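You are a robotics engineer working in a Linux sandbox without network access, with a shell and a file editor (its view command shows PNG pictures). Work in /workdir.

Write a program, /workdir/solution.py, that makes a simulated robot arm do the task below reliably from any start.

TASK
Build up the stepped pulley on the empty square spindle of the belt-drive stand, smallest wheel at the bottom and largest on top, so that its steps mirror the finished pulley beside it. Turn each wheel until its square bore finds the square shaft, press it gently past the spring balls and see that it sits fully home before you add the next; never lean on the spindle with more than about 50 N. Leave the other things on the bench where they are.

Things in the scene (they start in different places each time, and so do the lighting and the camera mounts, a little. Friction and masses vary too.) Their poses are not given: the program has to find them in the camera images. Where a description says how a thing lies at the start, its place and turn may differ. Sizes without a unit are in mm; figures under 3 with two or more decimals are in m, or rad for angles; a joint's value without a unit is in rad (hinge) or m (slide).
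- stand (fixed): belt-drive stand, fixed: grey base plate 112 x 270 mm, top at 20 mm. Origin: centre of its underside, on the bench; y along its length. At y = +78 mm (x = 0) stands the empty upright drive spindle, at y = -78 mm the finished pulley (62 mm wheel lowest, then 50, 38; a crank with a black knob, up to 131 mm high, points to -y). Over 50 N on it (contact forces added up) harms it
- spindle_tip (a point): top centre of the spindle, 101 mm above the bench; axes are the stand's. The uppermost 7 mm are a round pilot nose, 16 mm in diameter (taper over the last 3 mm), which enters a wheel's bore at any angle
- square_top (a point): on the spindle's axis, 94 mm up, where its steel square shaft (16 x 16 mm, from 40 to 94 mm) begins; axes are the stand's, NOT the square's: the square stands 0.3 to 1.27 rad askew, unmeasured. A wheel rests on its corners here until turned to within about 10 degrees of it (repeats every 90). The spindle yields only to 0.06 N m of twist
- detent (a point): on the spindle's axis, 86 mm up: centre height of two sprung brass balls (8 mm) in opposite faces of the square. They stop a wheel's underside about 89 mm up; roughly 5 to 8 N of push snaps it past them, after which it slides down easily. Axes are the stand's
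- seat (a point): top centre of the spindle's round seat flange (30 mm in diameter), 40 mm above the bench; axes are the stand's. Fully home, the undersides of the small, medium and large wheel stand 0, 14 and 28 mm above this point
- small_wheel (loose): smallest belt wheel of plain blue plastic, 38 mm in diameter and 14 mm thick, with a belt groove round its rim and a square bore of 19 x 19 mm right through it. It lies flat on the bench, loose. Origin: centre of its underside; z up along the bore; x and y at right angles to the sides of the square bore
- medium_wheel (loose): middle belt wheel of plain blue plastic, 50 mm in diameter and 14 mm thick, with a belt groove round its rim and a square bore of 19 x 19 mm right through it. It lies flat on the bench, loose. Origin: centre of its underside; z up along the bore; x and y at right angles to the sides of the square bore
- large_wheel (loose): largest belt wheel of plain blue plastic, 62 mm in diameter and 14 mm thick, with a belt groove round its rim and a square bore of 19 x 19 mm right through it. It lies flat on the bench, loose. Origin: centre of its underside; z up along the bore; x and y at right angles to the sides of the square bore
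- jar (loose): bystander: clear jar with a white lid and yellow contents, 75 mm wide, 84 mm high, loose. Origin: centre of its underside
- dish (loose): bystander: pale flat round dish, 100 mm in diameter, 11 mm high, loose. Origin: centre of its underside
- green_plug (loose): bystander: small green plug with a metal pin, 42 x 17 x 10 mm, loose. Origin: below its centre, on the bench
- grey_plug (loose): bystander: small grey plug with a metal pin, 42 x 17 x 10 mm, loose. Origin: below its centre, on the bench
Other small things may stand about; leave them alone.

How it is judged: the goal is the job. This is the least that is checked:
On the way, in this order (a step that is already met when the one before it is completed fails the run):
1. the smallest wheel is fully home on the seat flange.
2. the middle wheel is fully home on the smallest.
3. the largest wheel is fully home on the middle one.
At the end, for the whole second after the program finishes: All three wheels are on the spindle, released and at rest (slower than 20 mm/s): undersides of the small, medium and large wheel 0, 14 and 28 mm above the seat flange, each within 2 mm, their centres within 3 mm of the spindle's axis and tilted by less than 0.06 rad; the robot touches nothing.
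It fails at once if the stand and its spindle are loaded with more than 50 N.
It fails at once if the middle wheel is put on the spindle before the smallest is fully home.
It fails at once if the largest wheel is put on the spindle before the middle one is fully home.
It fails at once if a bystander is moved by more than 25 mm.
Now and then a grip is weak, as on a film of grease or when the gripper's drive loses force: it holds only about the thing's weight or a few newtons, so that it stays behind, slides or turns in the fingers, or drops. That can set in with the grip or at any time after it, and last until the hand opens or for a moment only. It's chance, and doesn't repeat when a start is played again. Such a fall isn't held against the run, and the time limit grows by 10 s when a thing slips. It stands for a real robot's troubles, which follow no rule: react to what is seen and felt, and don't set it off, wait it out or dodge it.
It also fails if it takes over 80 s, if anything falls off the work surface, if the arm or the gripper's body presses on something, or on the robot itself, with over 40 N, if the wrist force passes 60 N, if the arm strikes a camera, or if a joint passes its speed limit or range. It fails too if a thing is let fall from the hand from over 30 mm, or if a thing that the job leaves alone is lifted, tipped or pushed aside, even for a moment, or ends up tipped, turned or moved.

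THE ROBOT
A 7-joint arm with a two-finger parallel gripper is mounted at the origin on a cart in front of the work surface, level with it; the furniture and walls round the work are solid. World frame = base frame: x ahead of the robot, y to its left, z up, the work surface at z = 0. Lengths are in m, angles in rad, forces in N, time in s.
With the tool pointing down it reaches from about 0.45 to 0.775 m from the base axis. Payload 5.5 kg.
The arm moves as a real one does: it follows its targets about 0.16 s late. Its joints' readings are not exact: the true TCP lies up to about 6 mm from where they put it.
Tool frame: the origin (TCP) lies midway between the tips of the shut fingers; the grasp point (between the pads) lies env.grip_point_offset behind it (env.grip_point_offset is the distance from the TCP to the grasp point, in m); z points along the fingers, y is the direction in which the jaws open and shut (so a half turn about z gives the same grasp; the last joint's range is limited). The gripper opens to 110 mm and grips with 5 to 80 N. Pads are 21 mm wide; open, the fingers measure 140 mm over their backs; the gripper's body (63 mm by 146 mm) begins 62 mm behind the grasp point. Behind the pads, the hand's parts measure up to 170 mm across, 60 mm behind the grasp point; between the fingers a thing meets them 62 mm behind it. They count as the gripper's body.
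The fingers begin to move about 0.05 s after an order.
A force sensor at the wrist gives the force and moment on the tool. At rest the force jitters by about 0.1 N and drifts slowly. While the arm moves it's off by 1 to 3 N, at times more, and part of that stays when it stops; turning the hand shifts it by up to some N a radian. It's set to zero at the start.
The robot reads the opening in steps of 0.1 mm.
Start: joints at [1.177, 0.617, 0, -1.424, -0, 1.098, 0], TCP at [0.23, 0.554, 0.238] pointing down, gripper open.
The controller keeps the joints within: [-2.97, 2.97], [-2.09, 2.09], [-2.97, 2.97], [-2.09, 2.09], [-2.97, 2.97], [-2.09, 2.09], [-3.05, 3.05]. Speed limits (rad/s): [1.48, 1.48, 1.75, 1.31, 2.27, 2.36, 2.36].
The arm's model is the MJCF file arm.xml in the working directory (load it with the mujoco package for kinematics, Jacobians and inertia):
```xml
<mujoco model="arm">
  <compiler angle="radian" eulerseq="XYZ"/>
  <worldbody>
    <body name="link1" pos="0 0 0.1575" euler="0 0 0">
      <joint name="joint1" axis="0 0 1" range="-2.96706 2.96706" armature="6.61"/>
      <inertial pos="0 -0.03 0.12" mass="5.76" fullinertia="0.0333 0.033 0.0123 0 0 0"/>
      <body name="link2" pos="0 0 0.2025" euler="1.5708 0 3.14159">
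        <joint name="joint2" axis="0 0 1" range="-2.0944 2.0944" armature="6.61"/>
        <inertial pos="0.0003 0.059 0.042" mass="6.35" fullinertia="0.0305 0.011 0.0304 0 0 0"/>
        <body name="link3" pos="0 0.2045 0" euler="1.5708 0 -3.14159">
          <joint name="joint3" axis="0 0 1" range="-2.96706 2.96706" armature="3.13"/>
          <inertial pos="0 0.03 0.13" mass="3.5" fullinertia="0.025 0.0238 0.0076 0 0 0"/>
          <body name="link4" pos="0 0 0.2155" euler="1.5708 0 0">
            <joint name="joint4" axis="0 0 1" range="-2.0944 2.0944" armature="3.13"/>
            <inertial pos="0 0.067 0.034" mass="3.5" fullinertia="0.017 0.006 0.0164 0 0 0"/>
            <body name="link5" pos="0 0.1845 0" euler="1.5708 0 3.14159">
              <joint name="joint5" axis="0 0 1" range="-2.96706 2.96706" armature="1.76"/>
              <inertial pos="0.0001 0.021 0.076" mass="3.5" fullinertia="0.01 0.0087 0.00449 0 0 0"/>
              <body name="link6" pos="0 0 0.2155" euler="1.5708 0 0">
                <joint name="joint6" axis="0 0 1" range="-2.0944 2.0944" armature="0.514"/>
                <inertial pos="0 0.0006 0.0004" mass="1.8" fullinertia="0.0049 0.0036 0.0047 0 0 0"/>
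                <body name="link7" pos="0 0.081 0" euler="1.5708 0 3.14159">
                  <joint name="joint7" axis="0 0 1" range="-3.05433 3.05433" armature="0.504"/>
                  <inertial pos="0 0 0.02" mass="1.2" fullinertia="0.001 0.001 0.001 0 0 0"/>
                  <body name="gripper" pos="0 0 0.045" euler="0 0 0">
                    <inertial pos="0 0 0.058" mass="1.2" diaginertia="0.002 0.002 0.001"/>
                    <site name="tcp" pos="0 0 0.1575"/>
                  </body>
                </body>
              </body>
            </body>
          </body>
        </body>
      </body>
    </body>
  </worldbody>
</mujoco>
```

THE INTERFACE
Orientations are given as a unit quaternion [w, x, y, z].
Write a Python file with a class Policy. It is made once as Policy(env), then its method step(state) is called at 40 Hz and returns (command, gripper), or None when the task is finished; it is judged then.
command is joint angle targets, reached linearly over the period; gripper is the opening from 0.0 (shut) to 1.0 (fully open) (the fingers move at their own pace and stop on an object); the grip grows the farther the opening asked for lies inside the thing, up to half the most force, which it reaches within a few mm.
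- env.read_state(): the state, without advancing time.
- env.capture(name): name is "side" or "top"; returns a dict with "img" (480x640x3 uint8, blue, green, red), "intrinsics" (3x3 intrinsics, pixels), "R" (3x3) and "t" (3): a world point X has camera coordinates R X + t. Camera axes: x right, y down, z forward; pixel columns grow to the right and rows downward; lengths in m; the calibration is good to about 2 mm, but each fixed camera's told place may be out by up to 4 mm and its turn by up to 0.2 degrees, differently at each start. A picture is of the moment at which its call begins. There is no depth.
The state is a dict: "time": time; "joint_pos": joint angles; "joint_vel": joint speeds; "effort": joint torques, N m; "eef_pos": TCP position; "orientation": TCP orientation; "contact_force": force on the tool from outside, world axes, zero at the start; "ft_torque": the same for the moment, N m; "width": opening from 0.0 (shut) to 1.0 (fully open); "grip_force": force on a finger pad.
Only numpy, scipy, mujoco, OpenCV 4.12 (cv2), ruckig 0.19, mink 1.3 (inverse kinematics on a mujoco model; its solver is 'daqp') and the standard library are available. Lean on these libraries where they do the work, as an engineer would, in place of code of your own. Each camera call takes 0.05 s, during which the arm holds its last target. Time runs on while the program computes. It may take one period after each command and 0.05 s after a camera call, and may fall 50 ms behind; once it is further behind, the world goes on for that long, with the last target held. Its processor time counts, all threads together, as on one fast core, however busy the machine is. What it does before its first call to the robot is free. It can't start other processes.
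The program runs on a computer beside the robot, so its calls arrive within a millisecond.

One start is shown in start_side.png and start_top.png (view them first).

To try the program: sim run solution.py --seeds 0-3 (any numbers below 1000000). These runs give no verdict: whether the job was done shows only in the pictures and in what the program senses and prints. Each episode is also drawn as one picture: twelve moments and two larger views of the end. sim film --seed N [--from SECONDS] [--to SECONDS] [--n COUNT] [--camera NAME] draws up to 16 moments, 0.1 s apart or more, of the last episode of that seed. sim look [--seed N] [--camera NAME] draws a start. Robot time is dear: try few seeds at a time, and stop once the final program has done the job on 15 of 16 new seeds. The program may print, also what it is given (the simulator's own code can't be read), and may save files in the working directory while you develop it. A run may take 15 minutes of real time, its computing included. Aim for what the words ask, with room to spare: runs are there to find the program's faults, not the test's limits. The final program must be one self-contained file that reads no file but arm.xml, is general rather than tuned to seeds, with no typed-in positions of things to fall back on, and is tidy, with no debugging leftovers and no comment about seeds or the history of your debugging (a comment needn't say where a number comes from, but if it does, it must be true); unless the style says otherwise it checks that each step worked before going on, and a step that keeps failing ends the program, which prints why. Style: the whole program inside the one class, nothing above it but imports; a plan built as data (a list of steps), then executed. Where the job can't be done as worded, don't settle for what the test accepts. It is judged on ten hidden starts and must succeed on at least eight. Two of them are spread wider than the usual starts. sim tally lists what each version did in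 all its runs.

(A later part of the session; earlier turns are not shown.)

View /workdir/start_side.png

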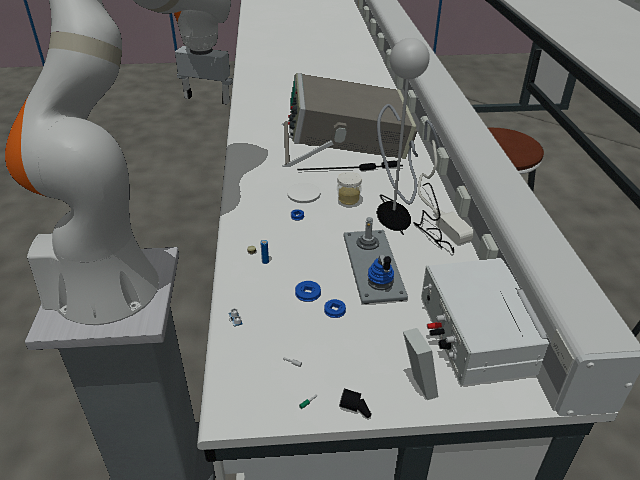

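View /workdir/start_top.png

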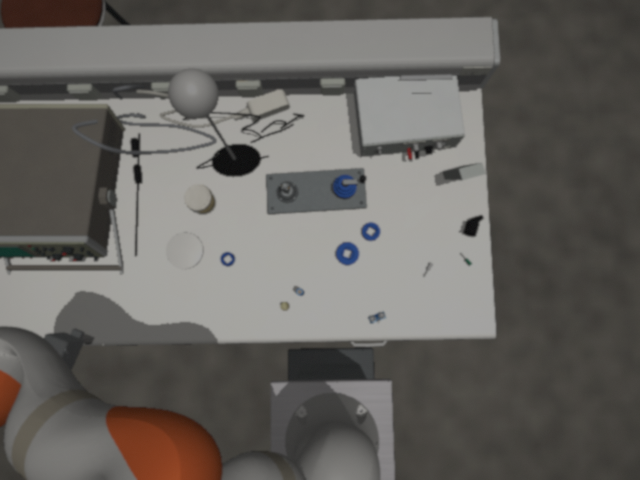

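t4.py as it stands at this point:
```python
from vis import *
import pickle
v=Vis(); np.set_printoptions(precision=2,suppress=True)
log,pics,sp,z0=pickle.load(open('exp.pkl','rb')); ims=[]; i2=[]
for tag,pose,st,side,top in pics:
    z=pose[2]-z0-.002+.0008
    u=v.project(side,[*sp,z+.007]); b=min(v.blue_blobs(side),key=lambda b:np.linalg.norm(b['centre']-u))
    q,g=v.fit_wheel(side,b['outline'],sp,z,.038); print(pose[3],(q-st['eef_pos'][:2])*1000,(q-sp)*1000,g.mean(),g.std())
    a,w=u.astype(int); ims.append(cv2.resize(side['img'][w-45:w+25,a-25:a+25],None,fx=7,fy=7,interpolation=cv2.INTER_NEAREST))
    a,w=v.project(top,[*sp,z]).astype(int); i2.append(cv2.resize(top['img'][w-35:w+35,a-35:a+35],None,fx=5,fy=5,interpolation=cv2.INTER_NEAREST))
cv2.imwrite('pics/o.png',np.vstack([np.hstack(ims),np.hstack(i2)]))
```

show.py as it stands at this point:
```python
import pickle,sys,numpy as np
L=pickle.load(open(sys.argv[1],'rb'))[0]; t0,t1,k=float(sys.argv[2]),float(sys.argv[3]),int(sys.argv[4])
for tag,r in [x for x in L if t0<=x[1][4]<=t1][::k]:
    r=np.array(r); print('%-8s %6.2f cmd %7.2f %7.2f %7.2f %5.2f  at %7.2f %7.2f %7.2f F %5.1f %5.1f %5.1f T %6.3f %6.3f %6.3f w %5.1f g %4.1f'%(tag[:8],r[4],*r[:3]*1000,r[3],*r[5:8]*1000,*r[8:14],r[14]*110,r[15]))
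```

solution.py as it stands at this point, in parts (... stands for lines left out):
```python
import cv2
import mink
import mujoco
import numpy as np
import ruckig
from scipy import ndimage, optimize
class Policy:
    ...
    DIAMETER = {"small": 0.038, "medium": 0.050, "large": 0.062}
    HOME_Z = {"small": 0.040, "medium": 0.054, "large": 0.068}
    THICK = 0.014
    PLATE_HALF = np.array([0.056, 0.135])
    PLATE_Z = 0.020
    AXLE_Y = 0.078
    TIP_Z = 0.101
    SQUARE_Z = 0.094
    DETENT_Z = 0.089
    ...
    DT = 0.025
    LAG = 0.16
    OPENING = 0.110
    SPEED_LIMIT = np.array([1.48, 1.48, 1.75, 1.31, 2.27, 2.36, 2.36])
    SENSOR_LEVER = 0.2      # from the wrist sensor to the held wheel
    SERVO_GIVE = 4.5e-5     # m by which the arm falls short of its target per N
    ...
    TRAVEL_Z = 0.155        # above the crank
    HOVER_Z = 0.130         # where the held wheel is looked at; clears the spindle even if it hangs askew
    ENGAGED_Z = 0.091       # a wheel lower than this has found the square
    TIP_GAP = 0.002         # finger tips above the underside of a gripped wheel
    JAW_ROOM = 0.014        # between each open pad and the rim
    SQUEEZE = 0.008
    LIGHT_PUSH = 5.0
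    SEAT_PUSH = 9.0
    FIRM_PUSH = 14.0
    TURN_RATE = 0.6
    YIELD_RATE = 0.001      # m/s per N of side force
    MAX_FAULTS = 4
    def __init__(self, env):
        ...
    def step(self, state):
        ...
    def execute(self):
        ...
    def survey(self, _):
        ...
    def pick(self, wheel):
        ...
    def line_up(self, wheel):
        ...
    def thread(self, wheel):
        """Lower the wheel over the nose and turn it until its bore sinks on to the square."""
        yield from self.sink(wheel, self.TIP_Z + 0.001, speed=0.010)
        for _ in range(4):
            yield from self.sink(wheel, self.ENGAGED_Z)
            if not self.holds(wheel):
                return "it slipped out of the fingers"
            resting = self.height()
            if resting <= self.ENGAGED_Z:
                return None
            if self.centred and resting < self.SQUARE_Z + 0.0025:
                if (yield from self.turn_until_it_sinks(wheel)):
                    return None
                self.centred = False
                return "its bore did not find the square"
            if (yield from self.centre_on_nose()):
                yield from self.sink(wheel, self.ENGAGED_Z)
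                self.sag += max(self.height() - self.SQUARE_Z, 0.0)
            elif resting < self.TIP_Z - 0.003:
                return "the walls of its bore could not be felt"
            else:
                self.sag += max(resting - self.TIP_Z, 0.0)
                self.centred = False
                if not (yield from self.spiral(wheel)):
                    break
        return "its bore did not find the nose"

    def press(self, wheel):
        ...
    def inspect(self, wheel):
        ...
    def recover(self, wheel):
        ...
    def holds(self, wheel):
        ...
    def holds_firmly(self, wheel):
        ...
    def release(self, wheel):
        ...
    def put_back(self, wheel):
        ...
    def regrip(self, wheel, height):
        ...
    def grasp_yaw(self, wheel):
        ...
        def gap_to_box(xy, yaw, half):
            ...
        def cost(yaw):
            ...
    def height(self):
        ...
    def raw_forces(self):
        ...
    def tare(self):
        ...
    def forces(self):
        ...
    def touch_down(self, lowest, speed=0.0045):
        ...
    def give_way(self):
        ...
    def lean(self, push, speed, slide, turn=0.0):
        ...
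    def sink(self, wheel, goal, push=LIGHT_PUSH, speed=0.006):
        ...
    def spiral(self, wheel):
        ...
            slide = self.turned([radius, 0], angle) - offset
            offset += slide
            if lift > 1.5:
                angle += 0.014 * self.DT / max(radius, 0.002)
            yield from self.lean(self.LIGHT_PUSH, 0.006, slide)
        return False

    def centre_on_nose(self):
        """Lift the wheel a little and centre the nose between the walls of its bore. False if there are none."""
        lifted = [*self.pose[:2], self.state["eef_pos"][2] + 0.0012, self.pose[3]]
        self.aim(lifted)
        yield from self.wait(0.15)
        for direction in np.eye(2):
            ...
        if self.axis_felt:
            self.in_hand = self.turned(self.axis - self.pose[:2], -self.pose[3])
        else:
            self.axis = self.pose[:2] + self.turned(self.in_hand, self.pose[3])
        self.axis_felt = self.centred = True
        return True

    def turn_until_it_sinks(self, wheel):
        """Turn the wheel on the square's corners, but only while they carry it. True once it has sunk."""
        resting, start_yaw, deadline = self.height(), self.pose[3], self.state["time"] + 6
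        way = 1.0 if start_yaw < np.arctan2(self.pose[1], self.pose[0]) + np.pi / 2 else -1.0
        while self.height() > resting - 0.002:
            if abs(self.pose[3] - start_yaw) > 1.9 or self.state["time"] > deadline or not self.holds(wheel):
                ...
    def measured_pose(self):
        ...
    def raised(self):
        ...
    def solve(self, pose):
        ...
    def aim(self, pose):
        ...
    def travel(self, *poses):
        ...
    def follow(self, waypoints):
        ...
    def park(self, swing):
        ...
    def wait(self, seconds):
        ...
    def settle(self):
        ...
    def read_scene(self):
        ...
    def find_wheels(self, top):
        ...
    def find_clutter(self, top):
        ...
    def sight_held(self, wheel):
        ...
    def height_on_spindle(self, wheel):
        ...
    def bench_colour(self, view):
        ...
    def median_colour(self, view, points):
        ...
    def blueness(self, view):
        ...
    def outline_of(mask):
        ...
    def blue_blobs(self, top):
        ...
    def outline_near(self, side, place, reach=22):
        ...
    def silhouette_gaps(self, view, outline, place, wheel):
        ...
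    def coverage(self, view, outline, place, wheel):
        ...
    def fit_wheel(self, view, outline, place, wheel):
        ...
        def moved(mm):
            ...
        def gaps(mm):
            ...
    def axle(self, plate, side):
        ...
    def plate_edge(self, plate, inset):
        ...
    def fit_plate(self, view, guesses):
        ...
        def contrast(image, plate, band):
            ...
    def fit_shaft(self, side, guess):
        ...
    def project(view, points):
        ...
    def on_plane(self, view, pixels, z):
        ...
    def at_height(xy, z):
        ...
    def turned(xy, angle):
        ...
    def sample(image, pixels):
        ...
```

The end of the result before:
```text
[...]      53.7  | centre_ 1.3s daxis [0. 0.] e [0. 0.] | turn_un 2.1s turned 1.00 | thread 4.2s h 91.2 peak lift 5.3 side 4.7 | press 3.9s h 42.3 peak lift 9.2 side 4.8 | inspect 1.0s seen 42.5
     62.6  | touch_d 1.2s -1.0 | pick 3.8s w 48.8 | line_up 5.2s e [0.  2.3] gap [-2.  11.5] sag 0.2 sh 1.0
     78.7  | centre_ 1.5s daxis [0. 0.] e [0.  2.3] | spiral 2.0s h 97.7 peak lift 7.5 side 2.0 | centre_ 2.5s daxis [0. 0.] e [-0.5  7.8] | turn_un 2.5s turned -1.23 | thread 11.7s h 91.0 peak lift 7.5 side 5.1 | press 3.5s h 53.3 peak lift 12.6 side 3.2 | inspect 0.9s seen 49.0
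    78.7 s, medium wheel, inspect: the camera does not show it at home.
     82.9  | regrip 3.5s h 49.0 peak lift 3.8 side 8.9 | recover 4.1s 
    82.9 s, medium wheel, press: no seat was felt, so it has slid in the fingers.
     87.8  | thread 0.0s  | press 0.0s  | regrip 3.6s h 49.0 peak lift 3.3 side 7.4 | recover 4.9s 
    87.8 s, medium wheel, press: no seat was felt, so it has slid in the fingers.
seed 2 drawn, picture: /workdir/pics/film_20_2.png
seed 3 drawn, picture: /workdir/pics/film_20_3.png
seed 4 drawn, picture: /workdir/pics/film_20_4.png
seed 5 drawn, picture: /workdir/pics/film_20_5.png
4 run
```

```bash
cd /workdir; cat > t6.py <<'E'
import pickle,sys,numpy as np,cv2
from solution import Policy
rows=[]
for f in sys.argv[1:]:
    log,pics,sp,bl=pickle.load(open(f'logs/{f}.pkl','rb'))
    g=[(r[4],r[15]) for t,r in log if t in('line_up','thread','press','centre_on_nose','turn_until_it_sinks') and r[15]<30]
    print(f,'weak',[(round(a,1),round(b)) for a,b in g[::8]])
    ims=[]
    for t,n,tag,c in pics:
        if n!='side': continue
        u,v=Policy.project(c,[*sp,.09]).astype(int)
        im=cv2.resize(c['img'][v-35:v+35,u-20:u+20],None,fx=5,fy=5,interpolation=cv2.INTER_NEAREST)
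        p=(Policy.project(c,[*sp,.101])-[u-20,v-35]+.5)*5; cv2.circle(im,tuple(p.astype(int)),2,(0,0,255),-1)
        cv2.putText(im,'%.1f'%t,(3,15),0,.5,(0,0,255)); ims.append(im)
    ims=(ims+[0*im]*10)[:10]; rows.append(np.hstack(ims))
cv2.imwrite('pics/o.png',np.vstack(rows))
E
sed -i 's/ T %6.3f %6.3f %6.3f//; s/\*r\[8:14\]/*r[8:11]/' show.py
python t6.py 61688 4150 4166 76018; python show.py logs/61688.pkl 11 19 4; python show.py logs/61688.pkl 38.5 47 4
```

View /workdir/pics/o.png

```text
61688 weak [(31.2, 29), (31.4, 28), (31.6, 28), (31.8, 28), (32.0, 28), (32.2, 28), (32.4, 28), (32.6, 28), (32.8, 28), (33.0, 28), (33.2, 28), (33.4, 28), (33.6, 28), (33.8, 28), (34.0, 28), (34.2, 28), (34.4, 28), (34.6, 28), (34.8, 28), (35.0, 28), (35.2, 28), (35.4, 28), (35.6, 28), (35.9, 28), (36.1, 28), (36.3, 28), (36.5, 28), (36.7, 28), (36.9, 28), (37.1, 28), (37.3, 28), (37.5, 28), (37.7, 28), (37.9, 28), (38.1, 28), (38.3, 28), (38.5, 28), (38.7, 28), (38.9, 28), (39.1, 28), (39.3, 28), (39.5, 28), (39.7, 28)]
4150 weak [(27.6, 22)]
4166 weak []
76018 weak [(22.8, 22)]
thread    11.02 cmd  611.61  172.88  106.08 -0.13  at  611.61  172.91  107.62 F  -0.1  -0.0   0.2 w  36.8 g 40.0
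thread    11.12 cmd  611.61  172.88  105.22 -0.13  at  611.61  172.89  106.75 F  -0.0  -0.0   0.2 w  36.8 g 40.0
thread    11.22 cmd  611.61  172.88  104.28 -0.13  at  611.61  172.89  105.87 F  -0.0  -0.0  -0.1 w  36.8 g 40.0
thread    11.32 cmd  611.61  172.88  103.38 -0.13  at  611.61  172.89  104.98 F  -0.0   0.0  -0.1 w  36.8 g 40.0
thread    11.42 cmd  611.61  172.88  102.50 -0.13  at  611.61  172.88  104.08 F  -0.0   0.1   0.1 w  36.8 g 40.0
thread    11.52 cmd  611.61  172.88  101.58 -0.13  at  611.61  172.88  103.18 F  -0.1  -0.0  -0.0 w  36.8 g 40.0
thread    11.62 cmd  611.61  172.88  101.38 -0.13  at  611.61  172.89  102.29 F  -0.1   0.0   0.3 w  36.8 g 40.0
thread    11.72 cmd  611.61  172.88  100.74 -0.13  at  611.60  172.88  101.66 F  -0.1   0.0   0.3 w  36.8 g 40.0
thread    11.82 cmd  611.61  172.88  100.20 -0.13  at  611.61  172.89  101.14 F  -0.1   0.0   0.1 w  36.8 g 40.0
thread    11.92 cmd  611.61  172.88   99.75 -0.13  at  611.62  172.90  100.62 F   0.2   0.3   0.6 w  36.8 g 40.0
thread    12.02 cmd  611.63  172.91   99.49 -0.13  at  611.70  172.95  100.19 F   0.7   0.9   1.8 w  36.8 g 40.0
thread    12.12 cmd  611.69  172.99   99.30 -0.13  at  611.77  173.02   99.86 F   1.1   1.5   2.7 w  36.8 g 40.0
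thread    12.22 cmd  611.78  173.11   99.15 -0.13  at  611.85  173.12   99.64 F   1.3   1.8   3.2 w  36.8 g 40.0
thread    12.32 cmd  611.88  173.25   99.00 -0.13  at  611.94  173.23   99.47 F   1.3   2.0   3.3 w  36.8 g 40.0
thread    12.42 cmd  611.97  173.39   98.90 -0.13  at  612.04  173.33   99.32 F   1.3   1.9   3.6 w  36.8 g 40.0
thread    12.52 cmd  612.05  173.54   98.75 -0.13  at  612.11  173.47   99.19 F   1.0   1.9   3.5 w  36.8 g 40.0
thread    12.62 cmd  612.10  173.67   98.68 -0.13  at  612.18  173.61   99.06 F   0.6   2.0   3.9 w  36.8 g 40.0
thread    12.72 cmd  612.14  173.81   98.57 -0.13  at  612.23  173.75   98.94 F   0.4   2.0   4.0 w  36.8 g 40.0
centre_o  12.82 cmd  612.14  173.81  100.11 -0.13  at  612.23  173.88   98.98 F   0.6   1.9   1.4 w  36.8 g 40.0
centre_o  12.92 cmd  612.54  173.81  100.11 -0.13  at  612.17  173.83   99.63 F   0.1   0.2   0.2 w  36.8 g 40.0
centre_o  13.02 cmd  613.34  173.81  100.11 -0.13  at  612.31  173.79   99.95 F  -0.1   0.0   0.0 w  36.8 g 40.0
centre_o  13.12 cmd  614.14  173.81  100.11 -0.13  at  612.84  173.79  100.06 F  -0.1  -0.0  -0.3 w  36.8 g 40.0
centre_o  13.22 cmd  614.94  173.81  100.11 -0.13  at  613.53  173.83  100.09 F  -0.8   0.5   0.3 w  36.8 g 40.0
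centre_o  13.32 cmd  613.10  173.84  100.11 -0.13  at  614.05  173.90  100.11 F  -1.6   1.1   1.4 w  36.8 g 40.0
centre_o  13.42 cmd  612.30  173.84  100.11 -0.13  at  613.64  173.94  100.13 F  -0.2   0.4   0.5 w  36.8 g 40.0
centre_o  13.52 cmd  611.50  173.84  100.11 -0.13  at  612.90  173.86  100.11 F  -0.0  -0.0   0.0 w  36.8 g 40.0
centre_o  13.62 cmd  610.70  173.84  100.11 -0.13  at  612.11  173.84  100.11 F  -0.1   0.0  -0.3 w  36.8 g 40.0
centre_o  13.72 cmd  609.90  173.84  100.11 -0.13  at  611.35  173.86  100.12 F   0.5   0.4   0.2 w  36.8 g 40.0
centre_o  13.82 cmd  612.26  173.90  100.11 -0.13  at  610.65  173.92  100.19 F   1.5   1.1   1.2 w  36.8 g 40.0
centre_o  13.92 cmd  612.26  173.90  100.11 -0.13  at  610.88  173.89  100.20 F   0.1   0.3   0.5 w  36.8 g 40.0
centre_o  14.02 cmd  612.26  174.10  100.11 -0.13  at  611.73  173.89  100.12 F   0.0  -0.0   0.1 w  36.8 g 40.0
centre_o  14.12 cmd  612.26  174.90  100.11 -0.13  at  612.08  174.00  100.10 F  -0.0  -0.1   0.2 w  36.8 g 40.0
centre_o  14.22 cmd  612.26  175.70  100.11 -0.13  at  612.20  174.44  100.11 F  -0.0   0.0   0.1 w  36.8 g 40.0
centre_o  14.32 cmd  612.26  176.50  100.11 -0.13  at  612.24  175.12  100.11 F  -0.1  -0.0   0.0 w  36.8 g 40.0
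centre_o  14.42 cmd  612.26  177.30  100.11 -0.13  at  612.25  175.89  100.11 F  -0.1   0.0  -0.0 w  36.8 g 40.0
centre_o  14.52 cmd  612.26  178.10  100.11 -0.13  at  612.26  176.69  100.11 F  -0.0  -0.0   0.1 w  36.8 g 40.0
centre_o  14.62 cmd  612.26  178.90  100.11 -0.13  at  612.26  177.48  100.11 F  -0.0   0.0   0.0 w  36.8 g 40.0
centre_o  14.72 cmd  612.26  179.70  100.11 -0.13  at  612.26  178.28  100.11 F  -0.1  -0.1   0.0 w  36.8 g 40.0
centre_o  14.82 cmd  612.26  180.50  100.11 -0.13  at  612.26  179.08  100.11 F  -0.1  -0.0  -0.1 w  36.8 g 40.0
centre_o  14.92 cmd  612.26  181.30  100.11 -0.13  at  612.25  179.88  100.11 F  -0.1  -0.0   0.1 w  36.8 g 40.0
centre_o  15.02 cmd  612.26  181.90  100.11 -0.13  at  612.26  180.68  100.11 F  -0.1  -0.1   0.4 w  36.8 g 40.0
centre_o  15.12 cmd  612.26  181.90  100.11 -0.13  at  612.25  181.37  100.11 F  -0.1   0.1  -0.1 w  36.8 g 40.0
centre_o  15.22 cmd  612.26  181.90  100.11 -0.13  at  612.22  180.27  100.10 F  -0.1   0.2   0.0 w  36.8 g 40.0
spiral    15.32 cmd  612.14  173.81   99.16 -0.13  at  612.19  176.86  100.10 F  -0.0  -0.1  -0.5 w  36.8 g 40.0
spiral    15.42 cmd  612.14  173.81   98.79 -0.13  at  612.18  174.79   99.73 F  -0.1  -0.1  -0.3 w  36.8 g 40.0
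spiral    15.52 cmd  612.14  173.82   98.36 -0.13  at  612.18  174.13   99.21 F   0.3   0.8   0.7 w  36.8 g 40.0
spiral    15.62 cmd  612.16  173.91   98.29 -0.13  at  612.25  174.03   98.82 F   0.3   1.9   2.9 w  36.8 g 40.0
spiral    15.72 cmd  612.18  174.05   98.30 -0.13  at  612.30  174.08   98.63 F   0.2   2.1   4.3 w  36.8 g 40.0
spiral    15.82 cmd  612.26  174.15   98.24 -0.13  at  612.31  174.21   98.55 F  -0.0   2.2   4.4 w  36.8 g 40.0
spiral    15.92 cmd  612.45  174.45   98.18 -0.13  at  612.33  174.30   98.48 F  -0.5   2.3   4.5 w  36.8 g 40.0
spiral    16.02 cmd  612.18  174.88   98.08 -0.13  at  612.41  174.47   98.40 F  -1.0   2.0   4.3 w  36.8 g 40.0
spiral    16.12 cmd  611.48  174.96   97.85 -0.13  at  612.40  174.77   98.30 F   0.0   1.7   3.4 w  36.8 g 40.0
spiral    16.22 cmd  610.78  174.37   97.64 -0.13  at  612.09  175.00   98.17 F   1.8   1.9   3.0 w  36.8 g 40.0
spiral    16.32 cmd  610.67  173.24   97.64 -0.13  at  611.71  174.87   98.06 F   4.1   3.9   3.7 w  36.8 g 40.0
thread    16.42 cmd  611.28  172.51   97.95 -0.13  at  611.45  174.44   98.07 F   4.6   6.8   5.7 w  36.8 g 40.0
thread    16.52 cmd  611.57  173.03   98.30 -0.13  at  611.59  173.75   98.26 F   3.7   7.6   6.8 w  36.8 g 40.0
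centre_o  16.62 cmd  611.64  173.17   99.57 -0.13  at  611.80  173.56   98.50 F   2.9   6.3   4.8 w  36.8 g 40.0
centre_o  16.72 cmd  611.84  173.17   99.57 -0.13  at  611.83  173.46   99.14 F   2.0   2.9   2.3 w  36.8 g 40.0
centre_o  16.82 cmd  612.64  173.17   99.57 -0.13  at  611.88  173.34   99.50 F   0.8   1.9   1.8 w  36.8 g 40.0
centre_o  16.92 cmd  613.44  173.17   99.57 -0.13  at  612.25  173.25   99.59 F  -0.1   0.9   1.2 w  36.8 g 40.0
centre_o  17.02 cmd  612.46  173.25   99.57 -0.13  at  612.80  173.26   99.58 F  -2.1   1.2   2.1 w  36.8 g 40.0
centre_o  17.12 cmd  611.66  173.25   99.57 -0.13  at  612.86  173.37   99.59 F  -0.7   1.1   1.4 w  36.8 g 40.0
centre_o  17.22 cmd  610.86  173.25   99.57 -0.13  at  612.30  173.33   99.62 F   0.8   1.0   1.0 w  36.8 g 40.0
centre_o  17.32 cmd  612.40  173.33   99.57 -0.13  at  611.82  173.37   99.68 F   1.1   1.2   1.6 w  36.8 g 40.0
centre_o  17.42 cmd  612.40  173.33   99.57 -0.13  at  612.13  173.36   99.65 F   0.3   0.8   1.0 w  36.8 g 40.0
centre_o  17.52 cmd  612.40  173.93   99.57 -0.13  at  612.32  173.37   99.61 F  -0.0   0.6   0.8 w  36.8 g 40.0
centre_o  17.62 cmd  612.40  174.73   99.57 -0.13  at  612.38  173.64   99.60 F  -0.0   0.2   0.2 w  36.8 g 40.0
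centre_o  17.72 cmd  612.40  175.53   99.57 -0.13  at  612.39  174.20   99.57 F  -0.0   0.0  -0.3 w  36.8 g 40.0
centre_o  17.82 cmd  612.40  176.33   99.57 -0.13  at  612.40  174.93   99.57 F  -0.1  -0.0  -0.3 w  36.8 g 40.0
centre_o  17.92 cmd  612.40  177.13   99.57 -0.13  at  612.40  175.72   99.56 F   0.0  -0.0  -0.2 w  36.8 g 40.0
centre_o  18.02 cmd  612.40  177.93   99.57 -0.13  at  612.40  176.51   99.56 F  -0.0   0.0   0.1 w  36.8 g 40.0
centre_o  18.12 cmd  612.40  178.73   99.57 -0.13  at  612.40  177.30   99.57 F  -0.1  -0.1  -0.1 w  36.8 g 40.0
centre_o  18.22 cmd  612.40  179.53   99.57 -0.13  at  612.40  178.11   99.57 F  -0.1  -0.1  -0.1 w  36.8 g 40.0
centre_o  18.32 cmd  612.40  180.33   99.57 -0.13  at  612.40  178.91   99.56 F  -0.1  -0.0   0.0 w  36.8 g 40.0
centre_o  18.42 cmd  612.40  181.13   99.57 -0.13  at  612.40  179.71   99.56 F  -0.1  -0.1   0.2 w  36.8 g 40.0
centre_o  18.52 cmd  612.40  181.53   99.57 -0.13  at  612.40  180.51   99.57 F  -0.1  -0.0  -0.2 w  36.8 g 40.0
centre_o  18.62 cmd  612.40  181.53   99.57 -0.13  at  612.39  180.98   99.56 F  -0.0   0.2   0.1 w  36.8 g 40.0
centre_o  18.72 cmd  612.40  181.53   99.57 -0.13  at  612.17  179.07   99.56 F  -0.0   0.2  -0.1 w  36.8 g 40.0
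recover   18.82 cmd  611.64  173.17   99.57 -0.13  at  611.88  175.59   99.56 F  -0.0  -0.2  -0.2 w  36.8 g 40.0
recover   18.92 cmd  611.64  173.17   99.57 -0.13  at  611.69  173.92   99.96 F  -0.0   0.0  -0.8 w  36.8 g 40.0
thread    38.52 cmd  612.85  182.16   95.46 -0.13  at  612.91  182.19   96.33 F   0.4   0.2   0.6 w  37.1 g 28.4
thread    38.62 cmd  612.85  182.16   95.00 -0.13  at  612.90  182.19   95.87 F   0.3   0.2   0.6 w  37.1 g 28.4
thread    38.72 cmd  612.85  182.16   94.58 -0.13  at  612.90  182.19   95.41 F   0.2   0.2   0.9 w  37.1 g 28.4
thread    38.82 cmd  612.85  182.16   94.10 -0.13  at  612.90  182.19   94.95 F   0.2   0.4   0.7 w  37.1 g 28.4
thread    38.92 cmd  612.85  182.16   93.62 -0.13  at  612.89  182.19   94.49 F   0.2   0.3   0.7 w  37.1 g 28.4
thread    39.02 cmd  612.85  182.16   93.15 -0.13  at  612.89  182.19   94.01 F   0.3   0.3   0.7 w  37.1 g 28.4
thread    39.12 cmd  612.85  182.16   92.78 -0.13  at  612.90  182.19   93.56 F   0.2   0.2   1.2 w  37.1 g 28.4
thread    39.22 cmd  612.85  182.16   92.36 -0.13  at  612.90  182.19   93.13 F   0.2   0.2   1.3 w  37.1 g 28.4
thread    39.32 cmd  612.85  182.16   92.00 -0.13  at  612.90  182.18   92.72 F   0.1   0.2   1.6 w  37.1 g 28.4
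thread    39.42 cmd  612.86  182.17   91.65 -0.13  at  612.93  182.22   92.35 F   0.5   0.5   1.8 w  37.1 g 28.4
thread    39.52 cmd  612.86  182.17   91.38 -0.13  at  612.95  182.23   92.01 F   0.3   0.4   2.2 w  37.1 g 28.4
press     39.62 cmd  612.86  182.17   90.04 -0.13  at  612.97  182.23   91.69 F   0.2   0.3   2.9 w  37.1 g 28.4
press     39.72 cmd  612.86  182.17   89.19 -0.13  at  612.98  182.22   90.85 F   0.4   0.2   2.8 w  37.1 g 28.4
press     39.82 cmd  612.86  182.17   88.29 -0.13  at  612.98  182.22   89.98 F   0.3   0.2   2.5 w  37.1 g 28.4
press     39.92 cmd  612.87  182.20   87.74 -0.13  at  613.02  182.27   89.15 F   0.2   1.0   5.5 w  37.0 g 40.0
press     40.02 cmd  612.87  182.29   87.24 -0.13  at  613.07  182.38   88.50 F  -0.1   1.8   7.2 w  37.0 g 40.0
press     40.12 cmd  612.84  182.42   86.89 -0.13  at  613.10  182.49   88.01 F  -0.5   2.1   8.8 w  37.0 g 40.0
press     40.22 cmd  612.77  182.53   86.84 -0.13  at  613.12  182.58   87.66 F  -1.3   1.3  12.0 w  37.0 g 40.0
press     40.32 cmd  612.69  182.59   86.81 -0.13  at  613.12  182.66   87.47 F  -1.4   0.6  13.7 w  37.0 g 40.0
press     40.42 cmd  612.62  182.61   86.66 -0.13  at  613.09  182.70   87.38 F  -0.9   0.2  13.1 w  37.0 g 40.0
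press     40.52 cmd  612.61  182.61   86.72 -0.13  at  613.07  182.72   87.32 F  -0.7  -0.0  14.3 w  37.0 g 40.0
recover   40.62 cmd  612.61  182.61   87.60 -0.13  at  613.07  182.73   87.30 F  -0.5  -0.1  14.3 w  37.0 g 40.0
recover   40.72 cmd  612.61  182.61   87.60 -0.13  at  612.77  182.65   87.18 F  -0.2  -0.1   0.2 w  46.0 g  0.0
recover   40.82 cmd  612.61  182.61   87.60 -0.13  at  612.62  182.61   87.38 F  -0.1  -0.0   0.6 w  63.4 g  0.0
recover   40.92 cmd  612.61  182.61   87.60 -0.13  at  612.61  182.61   87.53 F  -0.1   0.0   0.5 w  65.7 g  0.0
recover   41.02 cmd  612.61  182.61   87.60 -0.13  at  612.59  182.61   87.97 F  -0.1  -0.0  -0.6 w  65.9 g  0.0
recover   41.12 cmd  612.61  182.61   87.60 -0.13  at  612.63  182.63   92.45 F  -0.1  -0.0  -1.5 w  66.1 g  0.0
recover   41.22 cmd  612.61  182.61   87.60 -0.13  at  613.04  182.75  105.72 F  -0.1   0.0  -2.3 w  66.1 g  0.0
recover   41.32 cmd  612.61  182.61   87.60 -0.13  at  613.39  182.84  125.00 F   0.0   0.0   1.3 w  66.1 g  0.0
recover   41.42 cmd  612.61  182.61   87.60 -0.13  at  613.33  182.82  141.91 F  -0.1  -0.0   2.4 w  66.1 g  0.0
recover   41.52 cmd  612.61  182.61  155.00 -0.13  at  613.04  182.73  150.65 F   0.0   0.0   1.6 w  66.1 g  0.0
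recover   41.62 cmd  612.61  182.61  155.00 -0.13  at  612.79  182.66  153.67 F  -0.0   0.0   0.7 w  66.1 g  0.0
recover   41.72 cmd  612.61  182.61  155.00 -0.13  at  612.67  182.63  154.60 F  -0.0   0.0   0.3 w  66.1 g  0.0
regrip    41.87 cmd  612.61  182.61  155.00 -0.13  at  612.62  182.60  154.93 F  -0.0   0.0   0.1 w  66.1 g  0.0
regrip    41.97 cmd  612.61  182.61  155.00 -0.13  at  612.57  181.88  154.98 F  -0.0   0.2  -0.0 w  66.1 g  0.0
regrip    42.07 cmd  612.61  182.61  155.00 -0.13  at  612.51  179.97  154.65 F  -0.0  -0.1   0.8 w  66.1 g  0.0
regrip    42.17 cmd  612.61  182.61  155.00 -0.13  at  612.78  179.04  150.46 F  -0.1  -0.1   3.2 w  66.1 g  0.0
regrip    42.27 cmd  612.61  182.61  155.00 -0.13  at  613.14  178.82  137.81 F  -0.1   0.0   0.7 w  66.1 g  0.0
regrip    42.37 cmd  612.61  182.61  155.00 -0.13  at  613.10  178.72  120.04 F  -0.1   0.0  -1.6 w  66.1 g  0.0
regrip    42.47 cmd  612.61  182.61  155.00 -0.13  at  612.61  178.55  105.28 F  -0.1  -0.0  -2.7 w  66.1 g  0.0
regrip    42.57 cmd  612.36  178.46   94.69 -0.13  at  612.31  178.46   98.11 F  -0.1  -0.0  -0.5 w  66.1 g  0.0
regrip    42.67 cmd  612.36  178.46   94.69 -0.13  at  612.31  178.45   95.74 F  -0.1   0.1  -0.2 w  66.1 g  0.0
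regrip    42.77 cmd  612.36  178.46   94.69 -0.13  at  612.34  178.46   95.01 F  -0.0   0.1  -0.4 w  66.1 g  0.0
regrip    42.87 cmd  612.36  178.46   94.69 -0.13  at  612.35  178.46   94.79 F  -0.0   0.0  -0.3 w  62.2 g  0.0
regrip    42.97 cmd  612.36  178.46   94.69 -0.13  at  612.35  178.46   94.72 F   0.1   0.0  -0.1 w  56.5 g  0.0
regrip    43.07 cmd  612.36  178.46   94.69 -0.13  at  612.35  178.46   94.70 F  -0.0   0.1  -0.2 w  54.3 g  0.0
regrip    43.17 cmd  612.36  178.46   94.69 -0.13  at  612.36  178.46   94.70 F   0.0   0.0  -0.2 w  52.5 g  0.0
regrip    43.27 cmd  612.36  178.46   94.69 -0.13  at  612.36  178.46   94.69 F   0.0   0.0  -0.4 w  50.9 g  0.0
regrip    43.37 cmd  612.36  178.46   94.69 -0.13  at  612.36  178.46   94.69 F  -0.0   0.0  -0.2 w  49.4 g  0.0
regrip    43.47 cmd  612.36  178.46   94.69 -0.13  at  612.36  178.46   94.69 F   0.0   0.1  -0.2 w  47.8 g  0.0
regrip    43.57 cmd  612.36  178.46   94.69 -0.13  at  612.36  178.46   94.69 F   0.0   0.1  -0.3 w  46.2 g  0.0
regrip    43.67 cmd  612.36  178.46   94.69 -0.13  at  612.36  178.46   94.69 F   0.0   0.1  -0.2 w  44.6 g  0.0
regrip    43.77 cmd  612.36  178.46   94.69 -0.13  at  612.36  178.46   94.69 F   0.1   0.0  -0.2 w  43.0 g  0.0
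regrip    43.87 cmd  612.36  178.46   94.69 -0.13  at  612.36  178.46   94.69 F   0.0   0.0  -0.2 w  41.3 g  0.0
regrip    43.97 cmd  612.36  178.46   94.69 -0.13  at  612.36  178.46   94.69 F   0.0   0.1  -0.3 w  39.7 g  0.0
regrip    44.07 cmd  612.36  178.46   94.69 -0.13  at  612.36  178.46   94.69 F  -0.0   0.1  -0.2 w  38.2 g  0.0
regrip    44.17 cmd  612.36  178.46   94.69 -0.13  at  612.38  178.46   94.70 F   0.4   0.0  -0.3 w  37.0 g 31.5
regrip    44.27 cmd  612.36  178.46   94.69 -0.13  at  612.39  178.46   94.70 F   0.4   0.0  -0.3 w  36.8 g 40.0
regrip    44.37 cmd  612.36  178.46   94.69 -0.13  at  612.39  178.45   94.70 F   0.4   0.0  -0.3 w  36.8 g 40.0
regrip    44.47 cmd  612.36  178.46   94.69 -0.13  at  612.39  178.46   94.70 F   0.4  -0.0  -0.4 w  36.8 g 40.0
regrip    44.57 cmd  612.36  178.46   94.69 -0.13  at  612.39  178.46   94.70 F   0.4   0.0  -0.3 w  36.8 g 40.0
thread    44.67 cmd  612.36  178.46   93.78 -0.13  at  612.39  178.45   94.69 F   0.2  -0.0   0.4 w  36.8 g 40.0
thread    44.77 cmd  612.36  178.46   93.76 -0.13  at  612.42  178.46   94.26 F  -0.2  -0.2   3.1 w  36.8 g 40.0
thread    44.87 cmd  612.34  178.45   93.88 -0.13  at  612.45  178.46   94.06 F  -0.9  -0.3   5.3 w  36.8 g 40.0
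centre_o  44.97 cmd  612.33  178.45   95.25 -0.13  at  612.44  178.46   94.08 F  -0.5  -0.3   3.8 w  36.8 g 40.0
centre_o  45.07 cmd  612.53  178.45   95.25 -0.13  at  612.37  178.45   94.64 F   0.3  -0.1  -0.4 w  36.8 g 40.0
centre_o  45.17 cmd  613.33  178.45   95.25 -0.13  at  612.41  178.44   95.04 F  -0.3  -0.2  -0.3 w  36.8 g 40.0
centre_o  45.27 cmd  612.15  178.42   95.25 -0.13  at  612.70  178.42   95.14 F  -2.5  -0.1  -0.4 w  36.8 g 40.0
centre_o  45.37 cmd  611.35  178.42   95.25 -0.13  at  612.51  178.47   95.18 F  -0.1  -0.1  -0.3 w  36.8 g 40.0
centre_o  45.47 cmd  612.42  178.47   95.25 -0.13  at  612.07  178.49   95.28 F   2.0   1.2   0.1 w  36.8 g 40.0
centre_o  45.57 cmd  612.42  178.47   95.25 -0.13  at  612.16  178.51   95.31 F   0.3   0.5  -0.0 w  36.8 g 40.0
centre_o  45.67 cmd  612.42  178.87   95.25 -0.13  at  612.32  178.45   95.26 F  -0.0   0.0  -0.1 w  36.8 g 40.0
centre_o  45.77 cmd  612.42  179.67   95.25 -0.13  at  612.35  178.62   95.25 F  -0.3  -0.8  -0.3 w  36.8 g 40.0
centre_o  45.87 cmd  612.36  178.09   95.25 -0.13  at  612.35  178.90   95.22 F  -0.5  -1.6  -0.2 w  36.8 g 40.0
centre_o  45.97 cmd  612.36  177.29   95.25 -0.13  at  612.36  178.53   95.23 F  -0.1  -0.1  -0.3 w  36.8 g 40.0
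centre_o  46.07 cmd  612.38  178.48   95.25 -0.13  at  612.41  178.05   95.28 F   0.5   3.2  -0.2 w  36.8 g 40.0
centre_o  46.17 cmd  612.38  178.48   95.25 -0.13  at  612.38  178.26   95.29 F   0.2   1.0   0.0 w  36.8 g 40.0
thread    46.27 cmd  612.38  178.48   94.31 -0.13  at  612.38  178.39   95.27 F   0.0   0.2  -0.1 w  36.8 g 40.0
thread    46.37 cmd  612.38  178.48   93.96 -0.13  at  612.40  178.47   94.90 F   0.1   0.2   0.1 w  36.8 g 40.0
thread    46.47 cmd  612.38  178.48   93.70 -0.13  at  612.41  178.50   94.41 F   0.0   0.2   1.7 w  36.8 g 40.0
thread    46.57 cmd  612.37  178.48   93.89 -0.13  at  612.46  178.50   94.11 F  -0.9  -0.0   5.1 w  36.8 g 40.0
thread    46.67 cmd  612.33  178.48   93.86 -0.13  at  612.47  178.50   94.06 F  -1.0  -0.1   5.2 w  36.8 g 40.0
thread    46.77 cmd  612.30  178.47   93.86 -0.13  at  612.45  178.51   94.06 F  -0.8  -0.1   5.1 w  36.8 g 40.0
turn_unt  46.87 cmd  612.29  178.47   93.84 -0.09  at  612.44  178.51   94.07 F  -0.5  -0.0   5.0 w  36.8 g 40.0
turn_unt  46.97 cmd  612.29  178.47   93.69 -0.03  at  612.47  178.52   94.05 F   0.3   0.3   4.1 w  36.8 g 40.0
```

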